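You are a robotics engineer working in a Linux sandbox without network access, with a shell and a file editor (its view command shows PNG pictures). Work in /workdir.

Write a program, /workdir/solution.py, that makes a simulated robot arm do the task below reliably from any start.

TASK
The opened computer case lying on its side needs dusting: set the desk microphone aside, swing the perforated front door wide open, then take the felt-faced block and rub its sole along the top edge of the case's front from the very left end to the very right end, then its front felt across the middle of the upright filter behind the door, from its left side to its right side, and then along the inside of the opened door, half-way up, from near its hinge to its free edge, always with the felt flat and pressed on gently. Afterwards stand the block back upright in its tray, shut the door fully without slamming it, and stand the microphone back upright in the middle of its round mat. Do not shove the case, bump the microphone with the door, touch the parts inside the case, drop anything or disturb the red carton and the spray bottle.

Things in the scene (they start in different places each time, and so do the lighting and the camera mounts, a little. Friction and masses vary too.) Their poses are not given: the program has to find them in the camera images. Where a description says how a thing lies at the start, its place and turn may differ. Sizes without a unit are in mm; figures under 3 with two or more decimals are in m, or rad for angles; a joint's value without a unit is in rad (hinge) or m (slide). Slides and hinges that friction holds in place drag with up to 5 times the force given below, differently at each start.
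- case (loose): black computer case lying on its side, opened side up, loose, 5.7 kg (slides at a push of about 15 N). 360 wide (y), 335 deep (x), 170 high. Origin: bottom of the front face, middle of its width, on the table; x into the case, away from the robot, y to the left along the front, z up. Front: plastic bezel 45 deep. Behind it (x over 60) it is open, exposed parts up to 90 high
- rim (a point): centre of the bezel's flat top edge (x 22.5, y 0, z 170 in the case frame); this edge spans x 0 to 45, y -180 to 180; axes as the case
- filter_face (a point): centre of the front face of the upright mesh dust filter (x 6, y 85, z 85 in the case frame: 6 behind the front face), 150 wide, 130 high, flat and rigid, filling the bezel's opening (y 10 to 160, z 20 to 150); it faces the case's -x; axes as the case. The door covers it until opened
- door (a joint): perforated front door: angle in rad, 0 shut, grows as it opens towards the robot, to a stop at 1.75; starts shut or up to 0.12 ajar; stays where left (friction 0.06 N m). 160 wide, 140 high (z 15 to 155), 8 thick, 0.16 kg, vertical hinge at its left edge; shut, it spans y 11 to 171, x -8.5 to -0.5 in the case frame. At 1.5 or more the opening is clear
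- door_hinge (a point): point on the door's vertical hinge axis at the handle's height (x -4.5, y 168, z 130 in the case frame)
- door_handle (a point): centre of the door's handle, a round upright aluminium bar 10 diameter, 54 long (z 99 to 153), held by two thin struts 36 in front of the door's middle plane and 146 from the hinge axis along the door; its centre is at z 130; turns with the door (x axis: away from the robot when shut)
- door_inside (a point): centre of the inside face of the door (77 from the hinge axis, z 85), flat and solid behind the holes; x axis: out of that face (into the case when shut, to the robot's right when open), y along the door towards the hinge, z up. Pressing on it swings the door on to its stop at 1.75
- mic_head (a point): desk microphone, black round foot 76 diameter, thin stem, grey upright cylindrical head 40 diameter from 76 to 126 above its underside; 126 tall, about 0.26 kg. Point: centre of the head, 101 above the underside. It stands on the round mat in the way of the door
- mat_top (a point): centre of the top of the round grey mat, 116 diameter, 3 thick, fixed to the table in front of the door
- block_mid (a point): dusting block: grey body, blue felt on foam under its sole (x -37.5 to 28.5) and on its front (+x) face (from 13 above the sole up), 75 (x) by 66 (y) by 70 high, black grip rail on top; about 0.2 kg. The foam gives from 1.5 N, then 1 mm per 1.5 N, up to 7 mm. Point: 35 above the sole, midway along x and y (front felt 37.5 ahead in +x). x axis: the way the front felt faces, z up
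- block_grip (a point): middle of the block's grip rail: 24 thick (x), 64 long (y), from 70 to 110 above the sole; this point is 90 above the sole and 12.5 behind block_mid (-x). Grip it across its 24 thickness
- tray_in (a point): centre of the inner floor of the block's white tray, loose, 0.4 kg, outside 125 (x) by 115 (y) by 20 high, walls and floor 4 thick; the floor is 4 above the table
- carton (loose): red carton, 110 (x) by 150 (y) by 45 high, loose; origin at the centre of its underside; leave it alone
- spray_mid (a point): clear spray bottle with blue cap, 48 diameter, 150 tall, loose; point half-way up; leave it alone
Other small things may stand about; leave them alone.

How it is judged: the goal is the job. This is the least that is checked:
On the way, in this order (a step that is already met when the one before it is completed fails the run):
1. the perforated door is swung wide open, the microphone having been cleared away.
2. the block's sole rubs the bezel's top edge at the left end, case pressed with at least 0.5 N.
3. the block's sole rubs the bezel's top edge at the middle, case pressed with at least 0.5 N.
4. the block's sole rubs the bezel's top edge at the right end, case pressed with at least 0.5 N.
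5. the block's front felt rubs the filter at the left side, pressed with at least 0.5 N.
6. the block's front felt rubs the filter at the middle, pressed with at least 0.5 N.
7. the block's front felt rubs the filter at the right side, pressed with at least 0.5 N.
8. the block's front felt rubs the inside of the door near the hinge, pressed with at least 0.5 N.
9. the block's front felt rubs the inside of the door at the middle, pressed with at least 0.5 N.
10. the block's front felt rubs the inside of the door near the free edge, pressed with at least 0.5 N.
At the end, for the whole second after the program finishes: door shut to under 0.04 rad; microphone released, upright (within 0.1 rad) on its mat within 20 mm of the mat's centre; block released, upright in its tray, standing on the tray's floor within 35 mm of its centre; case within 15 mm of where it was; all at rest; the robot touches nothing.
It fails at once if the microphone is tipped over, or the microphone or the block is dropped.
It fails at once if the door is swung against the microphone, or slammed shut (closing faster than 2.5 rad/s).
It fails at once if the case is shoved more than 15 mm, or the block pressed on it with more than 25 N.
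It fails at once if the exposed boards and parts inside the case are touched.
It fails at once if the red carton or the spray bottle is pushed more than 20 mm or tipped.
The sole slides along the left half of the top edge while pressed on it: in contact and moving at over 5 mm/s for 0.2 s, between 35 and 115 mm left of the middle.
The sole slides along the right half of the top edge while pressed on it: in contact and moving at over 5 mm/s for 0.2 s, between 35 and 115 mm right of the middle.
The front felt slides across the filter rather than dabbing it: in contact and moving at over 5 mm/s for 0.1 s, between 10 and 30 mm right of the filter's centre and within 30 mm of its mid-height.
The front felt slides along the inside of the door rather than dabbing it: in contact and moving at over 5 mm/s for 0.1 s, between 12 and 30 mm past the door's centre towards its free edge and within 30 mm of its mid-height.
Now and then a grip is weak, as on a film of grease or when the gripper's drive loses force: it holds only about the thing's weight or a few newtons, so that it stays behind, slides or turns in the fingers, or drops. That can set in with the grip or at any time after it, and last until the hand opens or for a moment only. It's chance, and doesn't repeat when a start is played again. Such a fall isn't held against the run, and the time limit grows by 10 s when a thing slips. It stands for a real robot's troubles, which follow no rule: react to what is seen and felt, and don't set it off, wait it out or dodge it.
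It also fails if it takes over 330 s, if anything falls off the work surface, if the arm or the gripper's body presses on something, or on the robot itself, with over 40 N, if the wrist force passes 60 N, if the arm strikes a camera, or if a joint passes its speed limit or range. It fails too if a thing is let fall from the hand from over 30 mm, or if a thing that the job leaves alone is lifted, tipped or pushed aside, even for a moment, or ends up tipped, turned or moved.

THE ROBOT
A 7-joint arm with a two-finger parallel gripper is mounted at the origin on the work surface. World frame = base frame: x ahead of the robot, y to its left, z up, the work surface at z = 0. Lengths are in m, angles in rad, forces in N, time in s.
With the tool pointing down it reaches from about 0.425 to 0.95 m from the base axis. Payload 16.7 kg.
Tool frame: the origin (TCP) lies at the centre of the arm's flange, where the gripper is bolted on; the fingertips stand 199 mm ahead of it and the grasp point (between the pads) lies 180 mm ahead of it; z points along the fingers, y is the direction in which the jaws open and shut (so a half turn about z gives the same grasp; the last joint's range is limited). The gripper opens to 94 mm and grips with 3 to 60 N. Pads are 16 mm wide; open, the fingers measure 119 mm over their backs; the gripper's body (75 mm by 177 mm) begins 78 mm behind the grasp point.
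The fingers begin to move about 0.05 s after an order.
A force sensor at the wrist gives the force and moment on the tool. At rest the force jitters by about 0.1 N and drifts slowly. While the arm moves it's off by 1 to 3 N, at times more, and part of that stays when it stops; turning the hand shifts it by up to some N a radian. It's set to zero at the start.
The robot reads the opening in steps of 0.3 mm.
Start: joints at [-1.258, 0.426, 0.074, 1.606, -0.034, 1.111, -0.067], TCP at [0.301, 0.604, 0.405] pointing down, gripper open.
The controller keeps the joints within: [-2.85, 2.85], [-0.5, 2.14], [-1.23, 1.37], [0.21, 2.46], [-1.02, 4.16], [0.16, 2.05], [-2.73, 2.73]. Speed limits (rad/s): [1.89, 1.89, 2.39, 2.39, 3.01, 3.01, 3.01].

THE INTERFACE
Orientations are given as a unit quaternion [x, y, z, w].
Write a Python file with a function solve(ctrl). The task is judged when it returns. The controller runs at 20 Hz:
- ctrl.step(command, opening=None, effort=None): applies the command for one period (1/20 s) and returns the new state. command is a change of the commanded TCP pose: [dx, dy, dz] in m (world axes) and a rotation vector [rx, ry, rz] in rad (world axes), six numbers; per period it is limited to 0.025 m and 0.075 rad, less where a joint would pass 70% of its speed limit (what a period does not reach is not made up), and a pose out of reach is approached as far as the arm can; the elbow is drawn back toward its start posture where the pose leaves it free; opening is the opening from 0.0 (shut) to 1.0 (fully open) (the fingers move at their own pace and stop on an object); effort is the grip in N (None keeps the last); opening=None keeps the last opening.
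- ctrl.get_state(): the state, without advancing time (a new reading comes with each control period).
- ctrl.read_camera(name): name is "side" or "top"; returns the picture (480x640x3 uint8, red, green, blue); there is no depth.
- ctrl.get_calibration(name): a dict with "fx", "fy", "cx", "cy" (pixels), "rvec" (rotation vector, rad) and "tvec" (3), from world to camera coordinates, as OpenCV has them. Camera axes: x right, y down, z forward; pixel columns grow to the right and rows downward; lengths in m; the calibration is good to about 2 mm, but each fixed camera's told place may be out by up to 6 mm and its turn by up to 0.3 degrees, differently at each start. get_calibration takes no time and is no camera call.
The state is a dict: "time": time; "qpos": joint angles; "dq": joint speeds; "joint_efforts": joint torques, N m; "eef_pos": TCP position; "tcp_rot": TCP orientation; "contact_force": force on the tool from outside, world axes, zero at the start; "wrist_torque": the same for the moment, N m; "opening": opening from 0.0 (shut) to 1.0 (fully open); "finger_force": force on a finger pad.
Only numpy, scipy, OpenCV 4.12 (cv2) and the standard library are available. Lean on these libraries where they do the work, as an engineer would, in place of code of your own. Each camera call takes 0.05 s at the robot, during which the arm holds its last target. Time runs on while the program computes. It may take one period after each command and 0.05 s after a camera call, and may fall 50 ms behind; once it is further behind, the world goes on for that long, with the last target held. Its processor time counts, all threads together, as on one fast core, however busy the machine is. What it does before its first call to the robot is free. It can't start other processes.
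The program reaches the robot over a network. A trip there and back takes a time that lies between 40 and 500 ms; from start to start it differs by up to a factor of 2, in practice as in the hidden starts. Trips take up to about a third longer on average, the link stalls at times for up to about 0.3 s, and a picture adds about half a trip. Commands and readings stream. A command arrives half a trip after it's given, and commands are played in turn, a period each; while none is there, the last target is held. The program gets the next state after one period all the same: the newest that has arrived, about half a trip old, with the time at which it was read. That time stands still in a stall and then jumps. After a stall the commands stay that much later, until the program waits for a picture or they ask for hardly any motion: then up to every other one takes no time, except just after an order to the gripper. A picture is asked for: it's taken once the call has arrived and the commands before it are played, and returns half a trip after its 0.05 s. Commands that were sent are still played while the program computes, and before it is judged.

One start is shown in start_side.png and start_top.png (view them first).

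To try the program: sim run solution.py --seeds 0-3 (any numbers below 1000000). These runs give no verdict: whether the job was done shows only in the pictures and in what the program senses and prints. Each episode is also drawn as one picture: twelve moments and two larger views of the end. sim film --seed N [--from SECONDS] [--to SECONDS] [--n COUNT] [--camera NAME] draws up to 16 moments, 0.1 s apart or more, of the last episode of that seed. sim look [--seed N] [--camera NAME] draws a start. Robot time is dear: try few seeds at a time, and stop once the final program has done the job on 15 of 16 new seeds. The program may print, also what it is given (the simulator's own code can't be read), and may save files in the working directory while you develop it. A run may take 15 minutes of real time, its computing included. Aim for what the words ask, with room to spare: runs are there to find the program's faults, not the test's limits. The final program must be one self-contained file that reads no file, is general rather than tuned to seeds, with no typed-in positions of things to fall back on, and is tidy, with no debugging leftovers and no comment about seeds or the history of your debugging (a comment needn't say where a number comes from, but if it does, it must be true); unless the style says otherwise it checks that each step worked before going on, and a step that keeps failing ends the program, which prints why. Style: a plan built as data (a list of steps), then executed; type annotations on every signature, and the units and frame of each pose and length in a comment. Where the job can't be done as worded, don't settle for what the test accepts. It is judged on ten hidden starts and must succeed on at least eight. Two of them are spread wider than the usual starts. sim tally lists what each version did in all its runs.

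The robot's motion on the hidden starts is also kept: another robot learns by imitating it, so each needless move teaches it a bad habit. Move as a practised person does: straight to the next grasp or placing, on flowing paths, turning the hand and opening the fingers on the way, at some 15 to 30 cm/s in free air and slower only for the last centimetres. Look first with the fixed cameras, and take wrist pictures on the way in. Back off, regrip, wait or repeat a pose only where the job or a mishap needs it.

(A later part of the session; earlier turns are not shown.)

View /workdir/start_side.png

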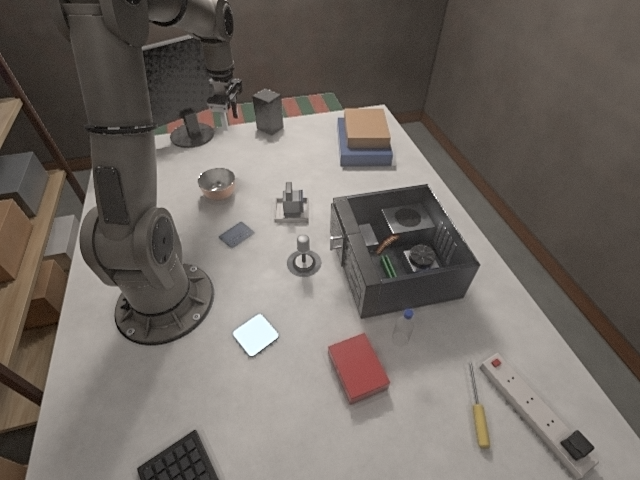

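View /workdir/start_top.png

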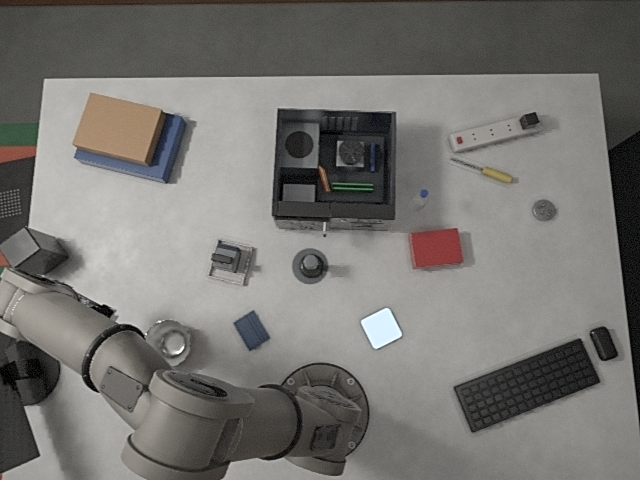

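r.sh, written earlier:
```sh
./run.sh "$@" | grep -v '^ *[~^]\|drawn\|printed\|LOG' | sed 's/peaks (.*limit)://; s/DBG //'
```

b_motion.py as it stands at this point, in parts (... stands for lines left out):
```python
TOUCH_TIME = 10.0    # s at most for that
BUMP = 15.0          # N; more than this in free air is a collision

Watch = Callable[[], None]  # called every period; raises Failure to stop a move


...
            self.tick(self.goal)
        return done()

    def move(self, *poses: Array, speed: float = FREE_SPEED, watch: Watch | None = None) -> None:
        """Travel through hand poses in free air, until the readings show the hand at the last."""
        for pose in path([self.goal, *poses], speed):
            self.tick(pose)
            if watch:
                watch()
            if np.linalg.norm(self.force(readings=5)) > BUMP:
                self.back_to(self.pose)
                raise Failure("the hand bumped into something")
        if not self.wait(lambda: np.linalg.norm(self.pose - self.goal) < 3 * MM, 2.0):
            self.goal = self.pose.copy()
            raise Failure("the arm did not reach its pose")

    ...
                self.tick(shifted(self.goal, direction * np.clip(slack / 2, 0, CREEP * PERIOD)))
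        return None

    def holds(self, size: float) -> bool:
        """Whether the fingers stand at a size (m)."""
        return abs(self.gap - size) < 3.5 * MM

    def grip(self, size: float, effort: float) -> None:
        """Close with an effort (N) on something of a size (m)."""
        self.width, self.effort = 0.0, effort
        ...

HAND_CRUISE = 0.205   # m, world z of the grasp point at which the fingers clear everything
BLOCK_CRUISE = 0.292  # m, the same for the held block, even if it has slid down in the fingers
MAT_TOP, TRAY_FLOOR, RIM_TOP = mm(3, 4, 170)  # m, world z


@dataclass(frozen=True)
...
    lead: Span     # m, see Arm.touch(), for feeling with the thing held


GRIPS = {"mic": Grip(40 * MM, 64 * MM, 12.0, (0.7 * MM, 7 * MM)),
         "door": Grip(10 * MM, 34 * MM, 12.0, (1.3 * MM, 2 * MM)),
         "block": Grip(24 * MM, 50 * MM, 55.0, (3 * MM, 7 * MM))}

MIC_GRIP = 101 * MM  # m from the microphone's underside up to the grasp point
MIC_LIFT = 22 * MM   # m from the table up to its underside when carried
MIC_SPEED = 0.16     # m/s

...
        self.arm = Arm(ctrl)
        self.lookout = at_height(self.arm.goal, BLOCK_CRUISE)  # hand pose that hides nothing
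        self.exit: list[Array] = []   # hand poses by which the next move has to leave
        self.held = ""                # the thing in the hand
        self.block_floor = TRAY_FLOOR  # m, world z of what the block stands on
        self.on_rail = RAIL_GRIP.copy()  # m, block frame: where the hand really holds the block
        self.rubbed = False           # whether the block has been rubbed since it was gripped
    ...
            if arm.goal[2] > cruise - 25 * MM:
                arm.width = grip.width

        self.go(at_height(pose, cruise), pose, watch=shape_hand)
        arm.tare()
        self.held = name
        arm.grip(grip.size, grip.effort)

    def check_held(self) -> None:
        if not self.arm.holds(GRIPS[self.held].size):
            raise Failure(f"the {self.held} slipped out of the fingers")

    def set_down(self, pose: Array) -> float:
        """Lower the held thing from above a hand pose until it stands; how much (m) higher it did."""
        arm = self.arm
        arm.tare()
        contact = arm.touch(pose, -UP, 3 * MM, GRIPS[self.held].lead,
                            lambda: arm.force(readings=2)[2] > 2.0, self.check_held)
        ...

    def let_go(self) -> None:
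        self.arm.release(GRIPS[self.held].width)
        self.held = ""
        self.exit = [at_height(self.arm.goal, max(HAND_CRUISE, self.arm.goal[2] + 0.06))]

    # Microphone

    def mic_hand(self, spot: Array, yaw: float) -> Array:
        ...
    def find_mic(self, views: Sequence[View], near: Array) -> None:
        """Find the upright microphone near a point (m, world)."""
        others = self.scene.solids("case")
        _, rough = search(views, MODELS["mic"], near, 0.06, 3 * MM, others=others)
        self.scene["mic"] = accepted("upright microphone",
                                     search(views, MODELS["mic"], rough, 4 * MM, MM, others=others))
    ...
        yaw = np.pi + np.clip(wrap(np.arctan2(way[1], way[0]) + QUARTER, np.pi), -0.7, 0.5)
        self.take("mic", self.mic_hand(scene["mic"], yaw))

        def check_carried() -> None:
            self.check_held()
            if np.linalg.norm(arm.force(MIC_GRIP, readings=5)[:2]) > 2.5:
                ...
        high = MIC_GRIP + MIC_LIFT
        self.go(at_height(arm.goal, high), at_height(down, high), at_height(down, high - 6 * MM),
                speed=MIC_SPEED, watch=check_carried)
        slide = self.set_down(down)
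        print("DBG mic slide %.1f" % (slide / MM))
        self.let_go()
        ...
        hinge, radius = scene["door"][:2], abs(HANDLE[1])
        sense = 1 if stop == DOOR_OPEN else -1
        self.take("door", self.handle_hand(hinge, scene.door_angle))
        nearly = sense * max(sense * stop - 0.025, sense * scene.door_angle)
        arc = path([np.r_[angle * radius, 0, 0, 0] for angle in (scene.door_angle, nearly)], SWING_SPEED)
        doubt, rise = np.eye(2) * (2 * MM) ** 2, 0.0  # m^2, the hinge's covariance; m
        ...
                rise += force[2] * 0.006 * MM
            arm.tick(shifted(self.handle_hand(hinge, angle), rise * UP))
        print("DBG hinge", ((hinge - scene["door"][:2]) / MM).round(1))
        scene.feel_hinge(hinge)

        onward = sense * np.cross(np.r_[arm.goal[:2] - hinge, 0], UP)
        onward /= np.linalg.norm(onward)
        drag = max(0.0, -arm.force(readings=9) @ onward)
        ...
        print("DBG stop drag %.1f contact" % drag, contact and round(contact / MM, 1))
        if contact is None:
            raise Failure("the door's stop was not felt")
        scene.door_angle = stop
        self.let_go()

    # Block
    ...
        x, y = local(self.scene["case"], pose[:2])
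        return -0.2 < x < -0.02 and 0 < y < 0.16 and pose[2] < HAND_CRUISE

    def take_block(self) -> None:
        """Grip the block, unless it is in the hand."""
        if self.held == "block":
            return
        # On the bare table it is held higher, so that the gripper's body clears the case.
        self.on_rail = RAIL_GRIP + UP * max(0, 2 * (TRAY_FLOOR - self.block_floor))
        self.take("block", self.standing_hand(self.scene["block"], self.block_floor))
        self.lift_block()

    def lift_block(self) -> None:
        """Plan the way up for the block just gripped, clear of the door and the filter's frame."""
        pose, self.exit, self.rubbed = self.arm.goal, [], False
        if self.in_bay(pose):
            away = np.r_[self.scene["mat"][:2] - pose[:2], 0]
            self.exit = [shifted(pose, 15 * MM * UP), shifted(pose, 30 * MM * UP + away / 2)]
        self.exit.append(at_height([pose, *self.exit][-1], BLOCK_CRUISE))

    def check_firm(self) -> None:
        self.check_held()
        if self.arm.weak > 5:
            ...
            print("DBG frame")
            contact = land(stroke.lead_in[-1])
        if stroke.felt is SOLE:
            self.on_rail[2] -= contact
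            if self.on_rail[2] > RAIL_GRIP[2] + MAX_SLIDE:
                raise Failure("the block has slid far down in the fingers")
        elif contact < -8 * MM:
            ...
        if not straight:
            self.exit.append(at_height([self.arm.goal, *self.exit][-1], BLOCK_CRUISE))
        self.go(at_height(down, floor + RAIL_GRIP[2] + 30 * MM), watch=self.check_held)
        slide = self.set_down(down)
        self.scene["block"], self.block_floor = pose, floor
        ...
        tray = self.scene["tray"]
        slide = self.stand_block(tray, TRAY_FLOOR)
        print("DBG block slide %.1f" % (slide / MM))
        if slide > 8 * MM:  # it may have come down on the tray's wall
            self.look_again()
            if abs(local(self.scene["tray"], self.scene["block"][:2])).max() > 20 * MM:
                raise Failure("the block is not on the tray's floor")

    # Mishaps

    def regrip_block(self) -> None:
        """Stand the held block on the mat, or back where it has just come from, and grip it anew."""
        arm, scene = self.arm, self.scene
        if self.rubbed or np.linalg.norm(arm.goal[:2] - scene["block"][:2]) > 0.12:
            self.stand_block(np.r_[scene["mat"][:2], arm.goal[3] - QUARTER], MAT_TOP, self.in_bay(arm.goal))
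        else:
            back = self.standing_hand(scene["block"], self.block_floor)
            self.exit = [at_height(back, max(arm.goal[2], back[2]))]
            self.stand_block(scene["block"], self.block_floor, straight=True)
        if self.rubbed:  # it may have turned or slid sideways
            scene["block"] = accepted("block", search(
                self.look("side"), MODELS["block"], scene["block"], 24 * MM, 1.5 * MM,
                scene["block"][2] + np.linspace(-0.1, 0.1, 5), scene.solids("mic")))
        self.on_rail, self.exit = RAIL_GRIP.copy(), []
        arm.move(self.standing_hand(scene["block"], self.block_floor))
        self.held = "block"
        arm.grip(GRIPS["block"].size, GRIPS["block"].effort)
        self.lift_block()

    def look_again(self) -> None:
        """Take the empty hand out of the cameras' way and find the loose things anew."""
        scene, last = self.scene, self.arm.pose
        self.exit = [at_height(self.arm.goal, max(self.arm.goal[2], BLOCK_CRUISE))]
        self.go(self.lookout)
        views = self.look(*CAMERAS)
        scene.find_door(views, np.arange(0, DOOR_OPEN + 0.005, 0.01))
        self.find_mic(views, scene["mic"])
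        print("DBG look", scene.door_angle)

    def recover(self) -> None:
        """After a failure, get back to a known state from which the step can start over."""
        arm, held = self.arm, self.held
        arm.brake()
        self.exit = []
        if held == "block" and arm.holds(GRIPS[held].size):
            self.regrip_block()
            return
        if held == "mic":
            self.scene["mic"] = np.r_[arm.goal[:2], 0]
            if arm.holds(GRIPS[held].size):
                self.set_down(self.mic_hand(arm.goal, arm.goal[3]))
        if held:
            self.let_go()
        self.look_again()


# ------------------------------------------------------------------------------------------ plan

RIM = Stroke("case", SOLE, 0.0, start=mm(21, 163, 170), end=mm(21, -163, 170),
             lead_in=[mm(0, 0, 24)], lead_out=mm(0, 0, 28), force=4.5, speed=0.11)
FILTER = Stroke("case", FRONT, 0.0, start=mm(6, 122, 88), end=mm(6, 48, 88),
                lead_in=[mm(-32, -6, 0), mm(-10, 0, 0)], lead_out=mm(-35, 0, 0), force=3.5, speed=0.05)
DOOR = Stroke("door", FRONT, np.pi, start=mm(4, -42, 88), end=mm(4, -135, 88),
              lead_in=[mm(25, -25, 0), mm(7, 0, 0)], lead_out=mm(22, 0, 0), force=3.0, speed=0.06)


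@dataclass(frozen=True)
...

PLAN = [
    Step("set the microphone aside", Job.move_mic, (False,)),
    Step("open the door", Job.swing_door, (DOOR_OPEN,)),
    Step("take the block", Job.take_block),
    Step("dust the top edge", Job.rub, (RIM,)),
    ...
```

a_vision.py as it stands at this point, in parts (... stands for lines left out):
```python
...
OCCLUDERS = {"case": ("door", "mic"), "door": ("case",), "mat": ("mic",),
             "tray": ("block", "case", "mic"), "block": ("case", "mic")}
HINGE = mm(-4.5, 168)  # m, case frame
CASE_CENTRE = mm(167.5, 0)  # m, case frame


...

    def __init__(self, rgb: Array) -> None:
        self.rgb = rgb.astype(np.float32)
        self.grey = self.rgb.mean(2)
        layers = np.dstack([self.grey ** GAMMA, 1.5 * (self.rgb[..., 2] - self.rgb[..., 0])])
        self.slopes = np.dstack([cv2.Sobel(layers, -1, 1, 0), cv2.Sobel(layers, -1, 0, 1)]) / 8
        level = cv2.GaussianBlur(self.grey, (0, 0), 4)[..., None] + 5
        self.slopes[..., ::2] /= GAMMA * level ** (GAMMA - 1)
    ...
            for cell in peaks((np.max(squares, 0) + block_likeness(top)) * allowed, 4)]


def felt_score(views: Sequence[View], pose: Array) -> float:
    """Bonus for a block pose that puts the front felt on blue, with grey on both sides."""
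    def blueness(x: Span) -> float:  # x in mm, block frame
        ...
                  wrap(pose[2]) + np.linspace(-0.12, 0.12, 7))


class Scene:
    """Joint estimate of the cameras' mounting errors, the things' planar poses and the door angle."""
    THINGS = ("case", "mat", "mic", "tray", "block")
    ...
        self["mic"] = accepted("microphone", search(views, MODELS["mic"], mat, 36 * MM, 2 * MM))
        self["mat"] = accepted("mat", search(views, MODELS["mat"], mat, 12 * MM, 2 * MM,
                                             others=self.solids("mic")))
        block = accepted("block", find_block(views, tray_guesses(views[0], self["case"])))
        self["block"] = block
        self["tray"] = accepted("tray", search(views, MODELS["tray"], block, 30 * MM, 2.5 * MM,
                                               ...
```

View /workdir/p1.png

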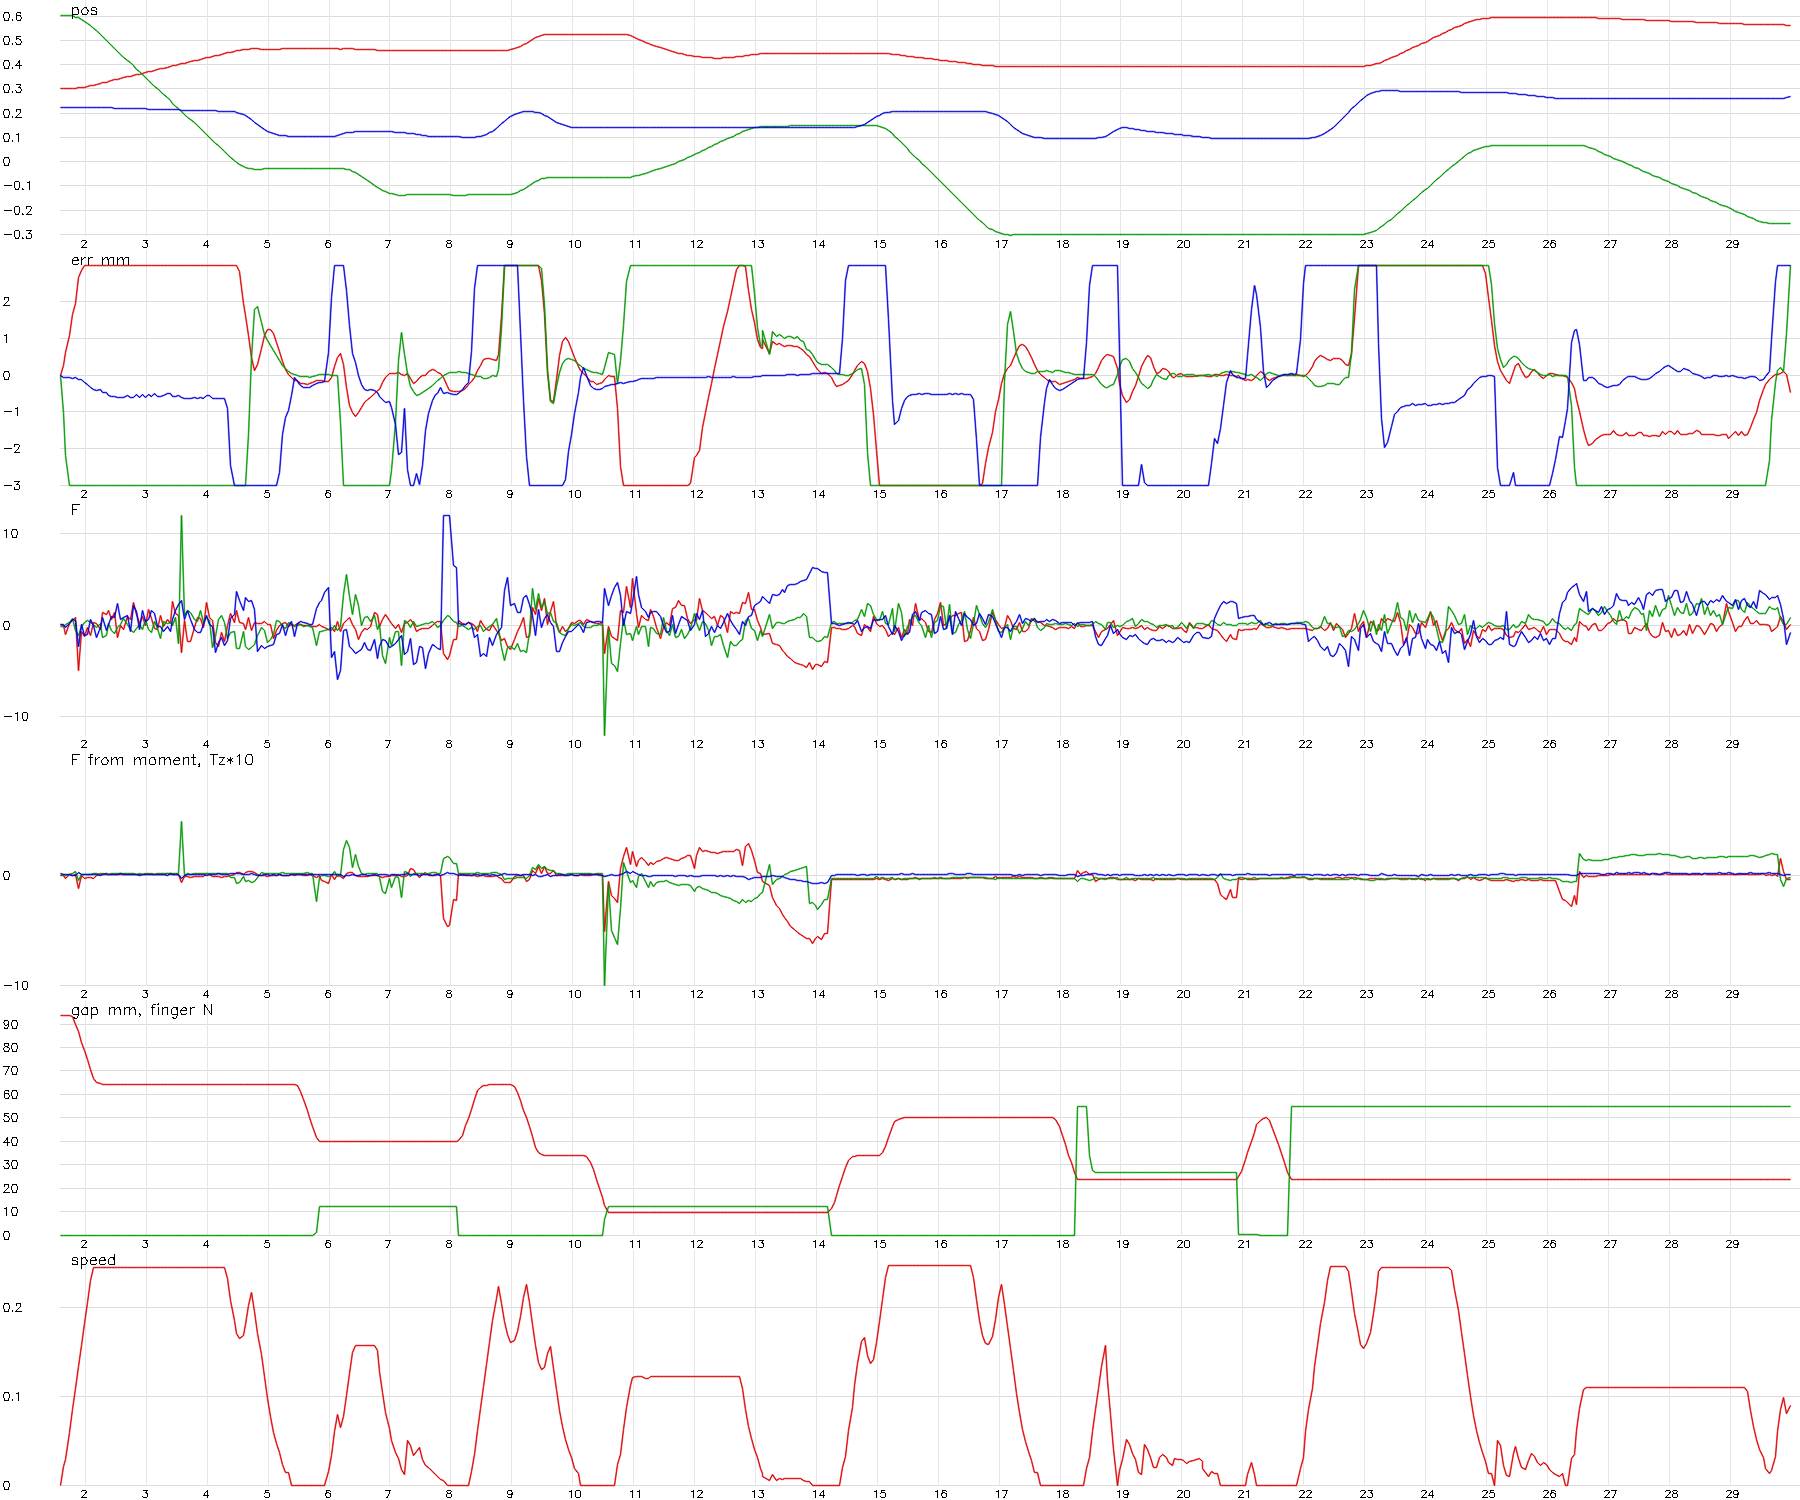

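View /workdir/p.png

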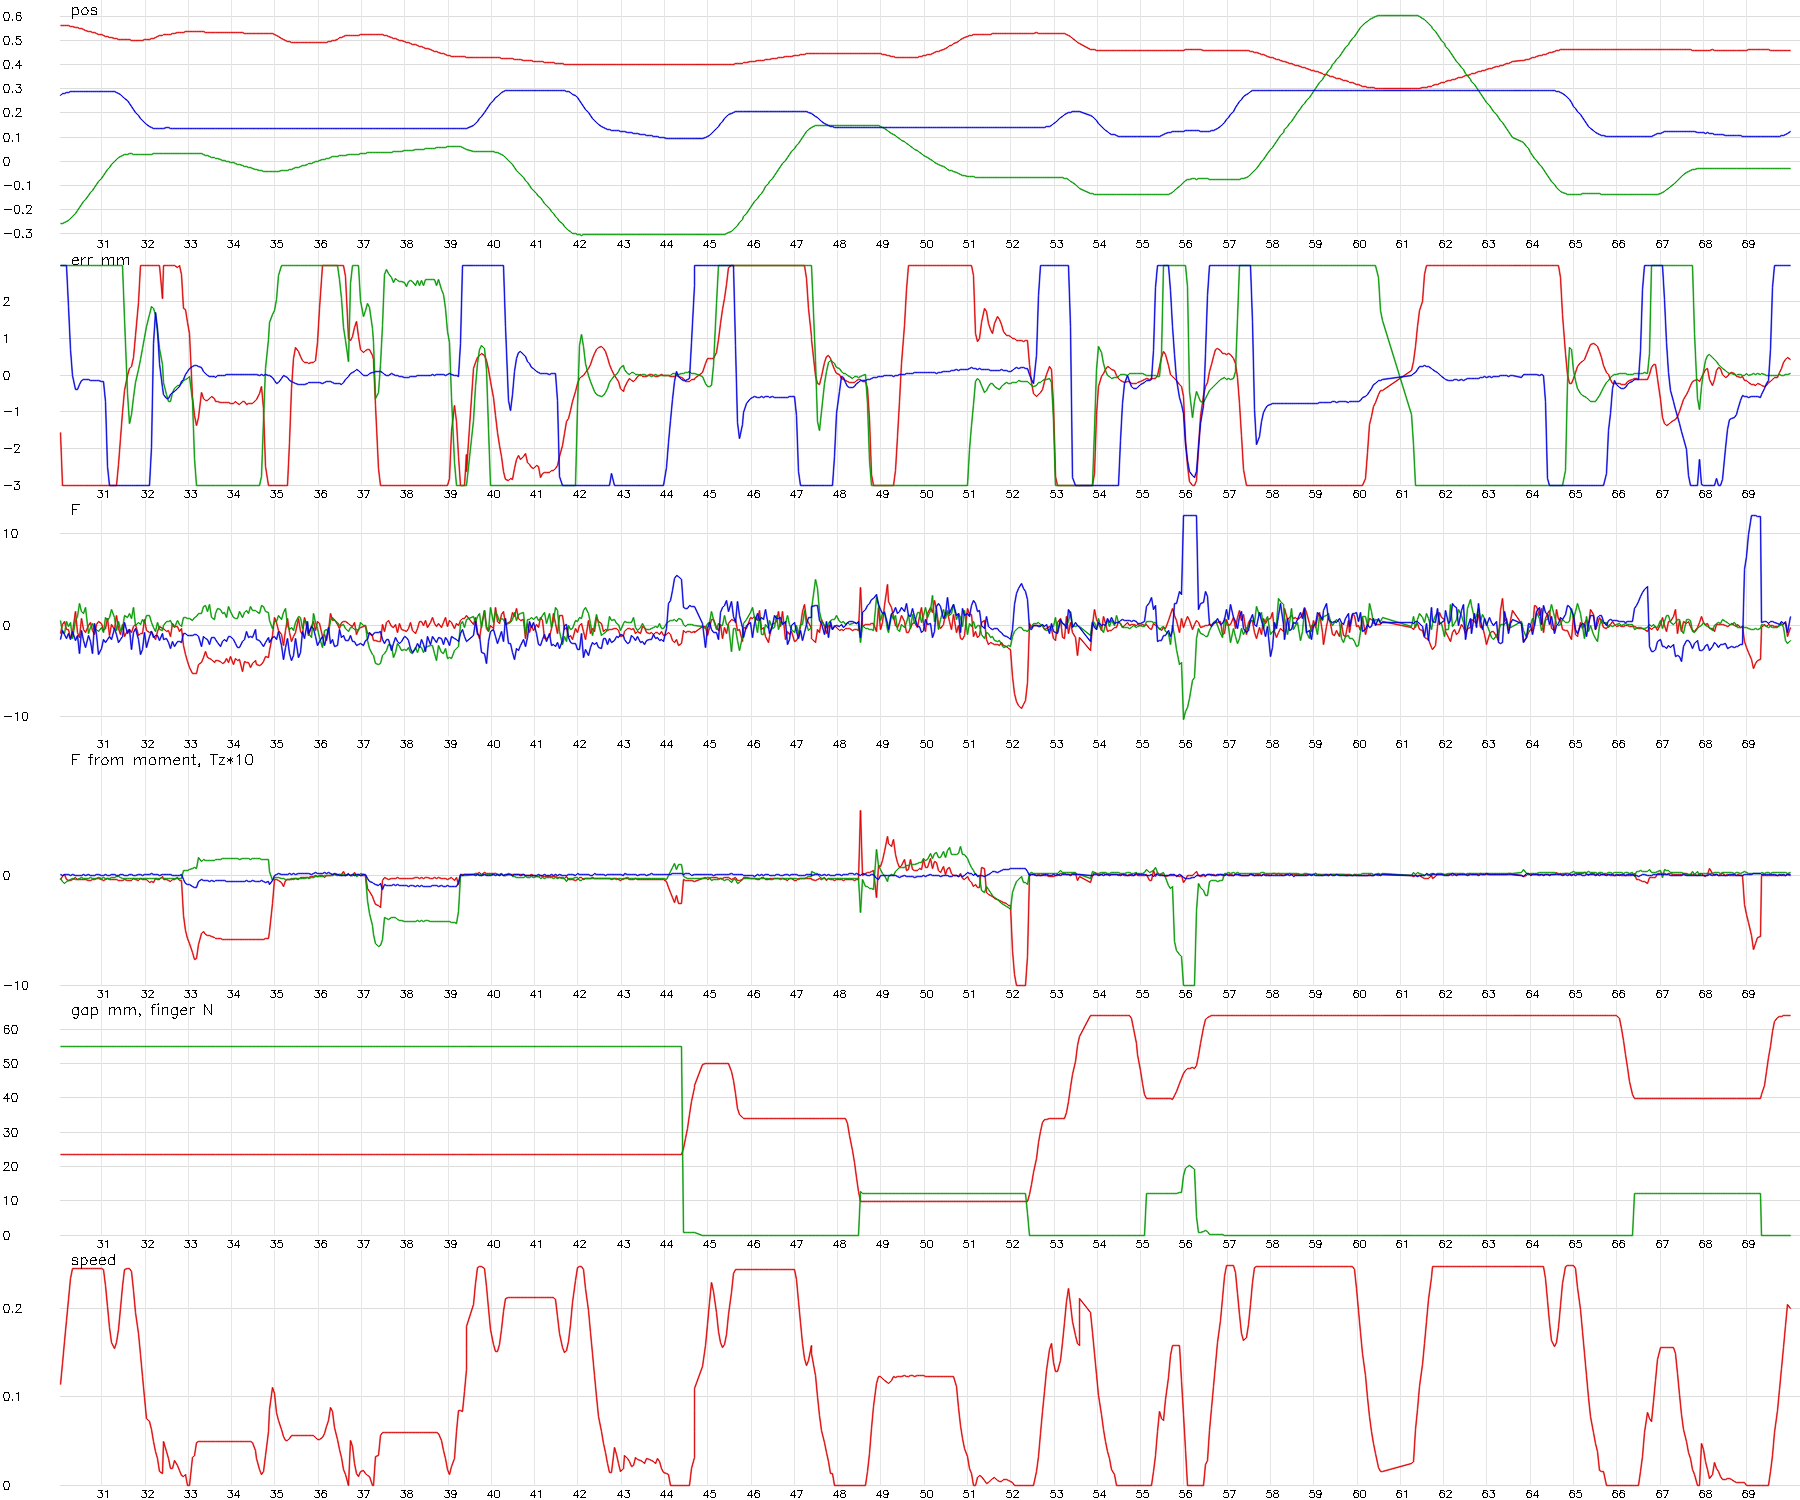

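```bash
cd /workdir; python3 - <<'E'
s=open('b_motion.py').read()
def rep(a,b,n=1):
    global s
    assert a in s,a
    s=s.replace(a,b)
def between(a,b,new):
    global s
    i=s.index(a); j=s.index(b,i); s=s[:i]+new+s[j:]
between('    def move(self, *poses','        if not self.wait(lambda: np.linalg','''    def move(self, *poses: Array, speed: float = FREE_SPEED, watch: Watch | None = None) -> None:
        """Travel through hand poses in free air, until the readings show the hand at the last."""
        for pose in path([self.goal, *poses], speed):
            self.tick(pose)
            if watch and watch():
                self.back_to(self.pose)
                return
            if np.linalg.norm(self.force(readings=5)) > BUMP:
                self.back_to(self.pose)
                raise Failure("the hand bumped into something")
''')
rep("Watch = Callable[[], None]  # called every period; raises Failure to stop a move","Watch = Callable[[], bool | None]  # called every period; may raise Failure, or end a move with True")
between('    def holds(','    def grip(','''    def holds(self, size: float) -> bool:
        """Whether something of a size (m) still keeps the fingers apart."""
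        return self.gap > size - 3.5 * MM

''')
rep("(0.7 * MM, 7 * MM)","(0.6 * MM, 7 * MM)");rep("(1.3 * MM, 2 * MM)","(1 * MM, 2 * MM)");rep("(3 * MM, 7 * MM)","(2.5 * MM, 7 * MM)")
between("MIC_LIFT =","\nHANDLE =","MIC_LIFT = 56 * MM   # m from the table up to its underside when carried\n")
rep('''        self.held = ""                # the thing in the hand
''','''        self.thing = "mic"            # the thing last reached for
        self.held = False             # whether the fingers have been closed on it
''')
between("    def go(","    def take(",'''    def go(self, *poses: Array, watch: Watch | None = None) -> None:
        """Leave by the pending exit and pass through hand poses, crossing over at the higher level."""
        way, self.exit = [self.arm.goal, *self.exit], []
        if poses and abs(way[-1][2] - poses[0][2]) > 0.04:
            low, high = sorted([way[-1], poses[0]], key=lambda pose: pose[2])
            way.append(at_height(low, high[2]))
        self.arm.move(*way, *poses, watch=watch)

''')
rep('''        self.go(at_height(pose, cruise), pose, watch=shape_hand)
        arm.tare()
        self.held = name
        arm.grip(grip.size, grip.effort)
''','''        self.thing = name
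        self.go(at_height(pose, cruise), pose, watch=shape_hand)
        self.close()

    def close(self) -> None:
        self.arm.tare()
        self.held = True
        self.arm.grip(GRIPS[self.thing].size, GRIPS[self.thing].effort)
''')
rep("GRIPS[self.held]","GRIPS[self.thing]");rep("{self.held}","{self.thing}")
between('        self.held = ""\n        self.exit','    # Microphone','''        self.held = False
        self.exit = [at_height(self.arm.goal, max(HAND_CRUISE, self.arm.goal[2] + 0.06))]

''')
between("        def check_carried","        slide = self.set_down(down)",'''        def landed() -> bool:
            self.check_held()
            return arm.goal[2] < high - 10 * MM and arm.pace[2] < 0 and arm.force(readings=2)[2] > 5

        down, high = self.mic_hand(target, yaw), MIC_GRIP + MIC_LIFT
        self.go(at_height(arm.goal, high), at_height(down, high), shifted(down, 8 * MM * UP),
                watch=landed)
''')
rep("0.06, 3 * MM, others=others","0.09, 3 * MM, others=others")
rep("stop - 0.025","stop - 0.012")
rep('''        scene.feel_hinge(hinge)

''','''
''')
rep('''        scene.door_angle = stop
''','''        if abs(contact) < 3 * MM:  # else the handle has slid in the fingers and misled the estimate
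            scene.feel_hinge(hinge)
        scene.door_angle = stop
''')
between("    def take_block","    def check_firm",'''    def take_block(self) -> None:
        """Grip the block, unless it is in the hand."""
        if self.held:
            return
        # On the bare table it is held higher, so that the gripper's body clears the case.
        self.on_rail = RAIL_GRIP + UP * max(0, 1.5 * (TRAY_FLOOR - self.block_floor))
        self.take("block", self.standing_hand(self.scene["block"], self.block_floor))
        self.lift_block()

    def lift_block(self) -> None:
        """Plan the way up for the block just gripped, clear of the door and the filter's frame."""
        pose, self.rubbed = self.arm.goal, False
        self.exit = [at_height(pose, BLOCK_CRUISE)]
        if self.in_bay(pose):
            away = np.r_[self.scene["mat"][:2] - pose[:2], 0]
            self.exit = [shifted(pose, 20 * MM * UP), shifted(pose, 40 * MM * UP + away / 2)]

''')
rep("            self.on_rail[2] -= contact\n","            self.on_rail[2] += max(0.0, -contact)\n")
between("        if slide > 8 * MM:","\n\n# ------------------------------------------------------------------------------------------ plan",'''        if slide > 8 * MM:  # it may have come down on the tray's wall
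            self.find_loose_block()
            if self.block_floor != TRAY_FLOOR:
                raise Failure("the block is not on the tray's floor")

    # Mishaps

    def regrip_block(self) -> None:
        """Stand the held block on the mat, or back where it has just come from, and grip it anew."""
        arm, scene = self.arm, self.scene
        if self.rubbed or np.linalg.norm(arm.goal[:2] - scene["block"][:2]) > 0.1:
            yaw = np.clip(arm.goal[3] - QUARTER, -0.3, QUARTER)
            self.stand_block(np.r_[scene["mat"][:2], yaw], MAT_TOP, self.in_bay(arm.goal))
        else:
            self.stand_block(scene["block"], self.block_floor, straight=True)
        if self.rubbed:  # it may have turned or slid along the rail
            _, seen = search(self.look("side"), MODELS["block"], scene["block"], 24 * MM, 1.5 * MM,
                             [scene["block"][2]], scene.solids("mic"))
            print("DBG regrip seen", local(scene["block"], seen[:2]) / MM, _)
            scene["block"] = np.r_[place(scene["block"], local(scene["block"], seen[:2]) * [0, 1]), seen[2]]
        self.on_rail, self.exit = RAIL_GRIP.copy(), []
        arm.move(self.standing_hand(scene["block"], self.block_floor))
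        self.close()
        self.lift_block()

    def find_loose_block(self) -> None:
        """Take the hand out of the cameras' way and find the block and what it may have moved."""
        scene, near = self.scene, self.arm.pose
        self.exit = [at_height(self.arm.goal, max(self.arm.goal[2], BLOCK_CRUISE))]
        self.go(self.lookout)
        views = self.look(*CAMERAS)
        self.find_mic(views, scene["mic"])
        scene.find_door(views, np.arange(DOOR_OPEN, 0, -0.01))
        scene["block"], self.block_floor = find_fallen_block(scene, views, near)
        print("DBG look door %.2f" % scene.door_angle, scene["block"].round(3), self.block_floor)
        if scene.door_angle < DOOR_OPEN - 0.06:
            self.swing_door(DOOR_OPEN)
        scene.door_angle, self.thing = DOOR_OPEN, "block"

    def recover(self) -> None:
        """After a failure, get back to a known state from which the step can start over."""
        arm, scene, where = self.arm, self.scene, self.arm.pose
        arm.brake()
        self.exit = []
        if self.held and arm.holds(GRIPS[self.thing].size):
            if self.thing == "block":
                self.regrip_block()
                return
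            if self.thing == "mic":
                self.set_down(self.mic_hand(arm.goal, arm.goal[3]))
        self.let_go()
        if self.thing == "block":
            self.find_loose_block()
            return
        self.go(at_height(where, self.exit[0][2]))
        if self.thing == "mic":
            self.find_mic(self.look("side"), where)
            print("DBG look mic", scene["mic"].round(3))
        else:
            scene.find_door(self.look("side"), np.arange(DOOR_OPEN, -0.005, -0.01))
            print("DBG look door %.2f" % scene.door_angle)
''')
rep("MAT_TOP, TRAY_FLOOR, RIM_TOP = mm(3, 4, 170)  # m, world z\n","")
open('b_motion.py','w').write(s)

s=open('a_vision.py').read()
rep("CASE_CENTRE = ","MAT_TOP, TRAY_FLOOR, RIM_TOP = mm(3, 4, 170)  # m, world z\nCASE_CENTRE = ")
between("def felt_score","class Scene",'''def felt_score(views: Sequence[View], pose: Array, floor: float) -> float:
    """Bonus for a block pose on a floor (m, world z) that puts blue felt between grey flanks."""
    def blueness(x: Span) -> float:  # x in mm, block frame
        patch = np.stack(np.meshgrid(np.linspace(*x, 4), np.linspace(-28, 28, 12), [70.0]), -1)
        ratios = []
        for camera, picture in views:
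            seen = sample(picture.rgb, camera.project(place(pose, patch[:, :, 0] * MM) + floor * UP))
            tint = seen.mean((0, 1)).clip(1) / picture.neutral
            ratios.append(np.log(tint[2] / tint[0]))
        return float(np.mean(ratios))

    flanks = max(abs(blueness((6, 18))), abs(blueness((50, 60))))
    return 0.2 * np.tanh((blueness((27, 35)) - flanks) / 0.15)


def block_on(floor: float) -> list[Prism]:
    """The block's model standing on a floor (m, world z)."""
    rise = floor - TRAY_FLOOR
    return [replace(part, bottom=part.bottom + rise, top=part.top + rise) for part in MODELS["block"]]


def find_block(views: Sequence[View], guesses: Sequence[Array], floor: float,
               others: Sequence[Prism] = ()) -> Match:
    """The upright block on a floor (m, world z) near one of some planar poses, give or take a quarter turn."""
    matches = [search(views, block_on(floor), guess, 24 * MM, 4 * MM,
                      guess[2] + side * QUARTER + np.linspace(-0.24, 0.24, 5), others, spacing=4)
               for guess in guesses for side in range(4)]
    _, pose = best_of((score + felt_score(views, pose, floor), pose) for score, pose in matches)
    score, pose = search(views, block_on(floor), pose, 6 * MM, MM,
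                         wrap(pose[2]) + np.linspace(-0.12, 0.12, 9), others)
    return score + felt_score(views, pose, floor), pose


''')
rep("        self.grey = self.rgb.mean(2)\n","        self.grey = self.rgb.mean(2)\n        self.neutral = np.median(self.rgb[::16, ::16], (0, 1))  # the colour of grey in this light\n")
rep('tray_guesses(views[0], self["case"])))','tray_guesses(views[0], self["case"]), TRAY_FLOOR))')
s+='''

def find_fallen_block(scene: Scene, views: Sequence[View], near: Array) -> tuple[Array, float]:
    """Planar pose and floor (m, world z) of the block, upright somewhere near a point (m, world)."""
    found = []
    for floor in (TRAY_FLOOR, RIM_TOP):
        others = scene.solids("case", "door", "mic")
        rough = [search(views, block_on(floor), near, 0.12, 6 * MM, [yaw], others, spacing=4)
                 for yaw in np.arange(-np.pi, np.pi, np.pi / 12)]
        guesses = [pose for _, pose in sorted(rough, key=lambda match: -match[0])[:3]]
        score, pose = find_block(views, guesses, floor, others)
        x, y = local(scene["case"], pose[:2])
        print("DBG fallen", floor, round(score, 2), pose.round(3))
        if (floor == RIM_TOP) == (0 < x < 0.335 and abs(y) < 0.18):
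            found.append((score, np.r_[pose, floor]))
    *pose, floor = accepted("upright block", best_of(found or [(0.0, near)]))
    _, scene["tray"] = search(views, MODELS["tray"], scene["tray"], 20 * MM, 2 * MM,
                              scene["tray"][2] + np.linspace(-0.15, 0.15, 7))
    if floor != RIM_TOP and abs(local(scene["tray"], pose[:2])).max() > 26 * MM:
        floor = 0.0
    return np.array(pose), floor
'''
open('a_vision.py','w').write(s)
E
cat > inj.py <<'E'

# test harness: lets go of the held thing at a chosen moment of a chosen step
import hashlib as _h2
_state=dict(step=None,n=0,job=None,left=0,done=set())
_co=carry_out
def carry_out(job,step):
    _state.update(step=step.title,n=0,job=job); _co(job,step)
def _hook(log,d,opening,effort):
    job=_state['job']
    if job is None: return d,opening,effort
    k=_h2.md5(repr(log.c.get_calibration('top')).encode()).hexdigest()[:6]
    if job.held and job.arm.holds(GRIPS[job.thing].size): _state['n']+=1
    for i,(title,n,dur) in enumerate(FAULTS[k]):
        if title in _state['step'] and _state['n']==n and i not in _state['done']:
            _state['done'].add(i); _state['left']=dur; print('INJECT',title,job.arm.goal.round(3))
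    if _state['left']>0:
        _state['left']-=1
        return d,(GRIPS[job.thing].size+.002)/FULL_GAP,effort
    return d,opening,effort
E
cat > f.py <<'E'
FAULTS={'d2adeb':[('aside',28,8),('open the door',35,8),('top edge',1,14),('filter',80,8),('shut',30,8),('on its mat',12,14)],
'be9eec':[('top edge',30,8),('filter',1,14),('inside',60,8),('on its mat',28,8)],
'3e4f60':[('top edge',24,8),('top edge',150,30),('its tray',25,8)]}
E
bash r.sh 0-2 a_vision.py b_motion.py f.py inj.py
```

```text
seed 0: stopped at 6.23 s: the force at the wrist passed 60 N (6.23 s, 0.87 s of it while the program computed)
   {'wrist_N': 83.25, 'joint_speed': 0.24}
    5.7 INJECT aside [0.502 0.081 0.157 3.146]
seed 1: stopped at 73.43 s: the force at the wrist passed 60 N (73.43 s, 6.31 s of it while the program computed)
   {'wrist_N': 63.15, 'joint_speed': 0.61}
    7.3 mic slide 0.2
    12.5 hinge [ 0.1 -0.2]
    13.0 stop drag 2.2 contact 0.6
    20.1 INJECT top edge [ 0.41  -0.382  0.291  1.562]
    20.6 dust the top edge: the grip on the block has gone weak
    20.8 dust the top edge: the block slipped out of the fingers
    26.8 fallen 0.004 0.67 [ 0.417 -0.326  0.   ]
    27.6 fallen 0.17 0.3 [ 0.392 -0.291  0.03 ]
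    27.7 look door 1.75 [ 0.417 -0.326  0.   ] 0.0
    41.6 rub contact 0.7 rail 97.5 depth 1.8 -> 0.8 force 3.5..6.0 drag 1.1 max 1.3
    41.6 INJECT filter [ 0.544 -0.049  0.268  1.66 ]
    42.0 dust the filter: the grip on the block has gone weak
    45.4 regrip seen [  2.33995714 -24.30585527] 0.4033596188937624
    50.0 rub contact -0.3 rail 91.5 depth -0.1 -> -0.5 force 3.2..4.4 drag 0.8 max 0.8
    52.9 INJECT inside [0.412 0.232 0.138 3.052]
    53.3 dust the inside of the door: the felt lost the surface
    53.6 dust the inside of the door: the block slipped out of the fingers
    58.0 fallen 0.004 0.5 [ 0.416  0.313 -2.064]
    58.8 fallen 0.17 0.32 [0.367 0.158 1.511]
    58.9 look door 1.75 [ 0.416  0.313 -2.064] 0.0
    63.8 dust the inside of the door: the fingers closed to 0 mm, not 24 mm
    69.2 fallen 0.004 0.36 [ 0.442  0.303 -1.669]
    70.1 fallen 0.17 0.17 [0.451 0.249 0.3  ]
    70.2 look door 1.71 [ 0.442  0.303 -1.669] 0.0
seed 2: ran (50.19 s, 6.33 s of it while the program computed)
   {'wrist_N': 14.2, 'joint_speed': 0.36}
    7.8 mic slide 0.2
    13.1 hinge [-0.9 -0.4]
    13.5 stop drag 0.6 contact -1.0
    18.4 INJECT top edge [0.482 0.468 0.29  1.785]
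    18.9 dust the top edge: the grip on the block has gone weak
    19.2 dust the top edge: the block slipped out of the fingers
    23.6 fallen 0.004 0.52 [0.514 0.308 1.579]
    24.3 fallen 0.17 0.33 [0.477 0.277 1.541]
    24.3 look door 1.75 [0.514 0.308 1.579] 0.0
    28.4 dust the top edge: the fingers closed to 0 mm, not 24 mm
    33.6 fallen 0.004 0.53 [0.507 0.309 1.451]
    34.5 fallen 0.17 0.28 [ 0.482  0.213 -0.022]
    34.5 look door 1.75 [0.507 0.309 1.451] 0.0
    38.5 dust the top edge: the fingers closed to 0 mm, not 24 mm
    43.8 fallen 0.004 0.53 [0.508 0.306 1.429]
    44.6 fallen 0.17 0.28 [0.479 0.216 3.   ]
    44.7 look door 1.75 [0.508 0.306 1.429] 0.0
    48.7 dust the top edge: the fingers closed to 0 mm, not 24 mm
    48.7 Giving up: could not dust the top edge in 5 attempts
3 run
```

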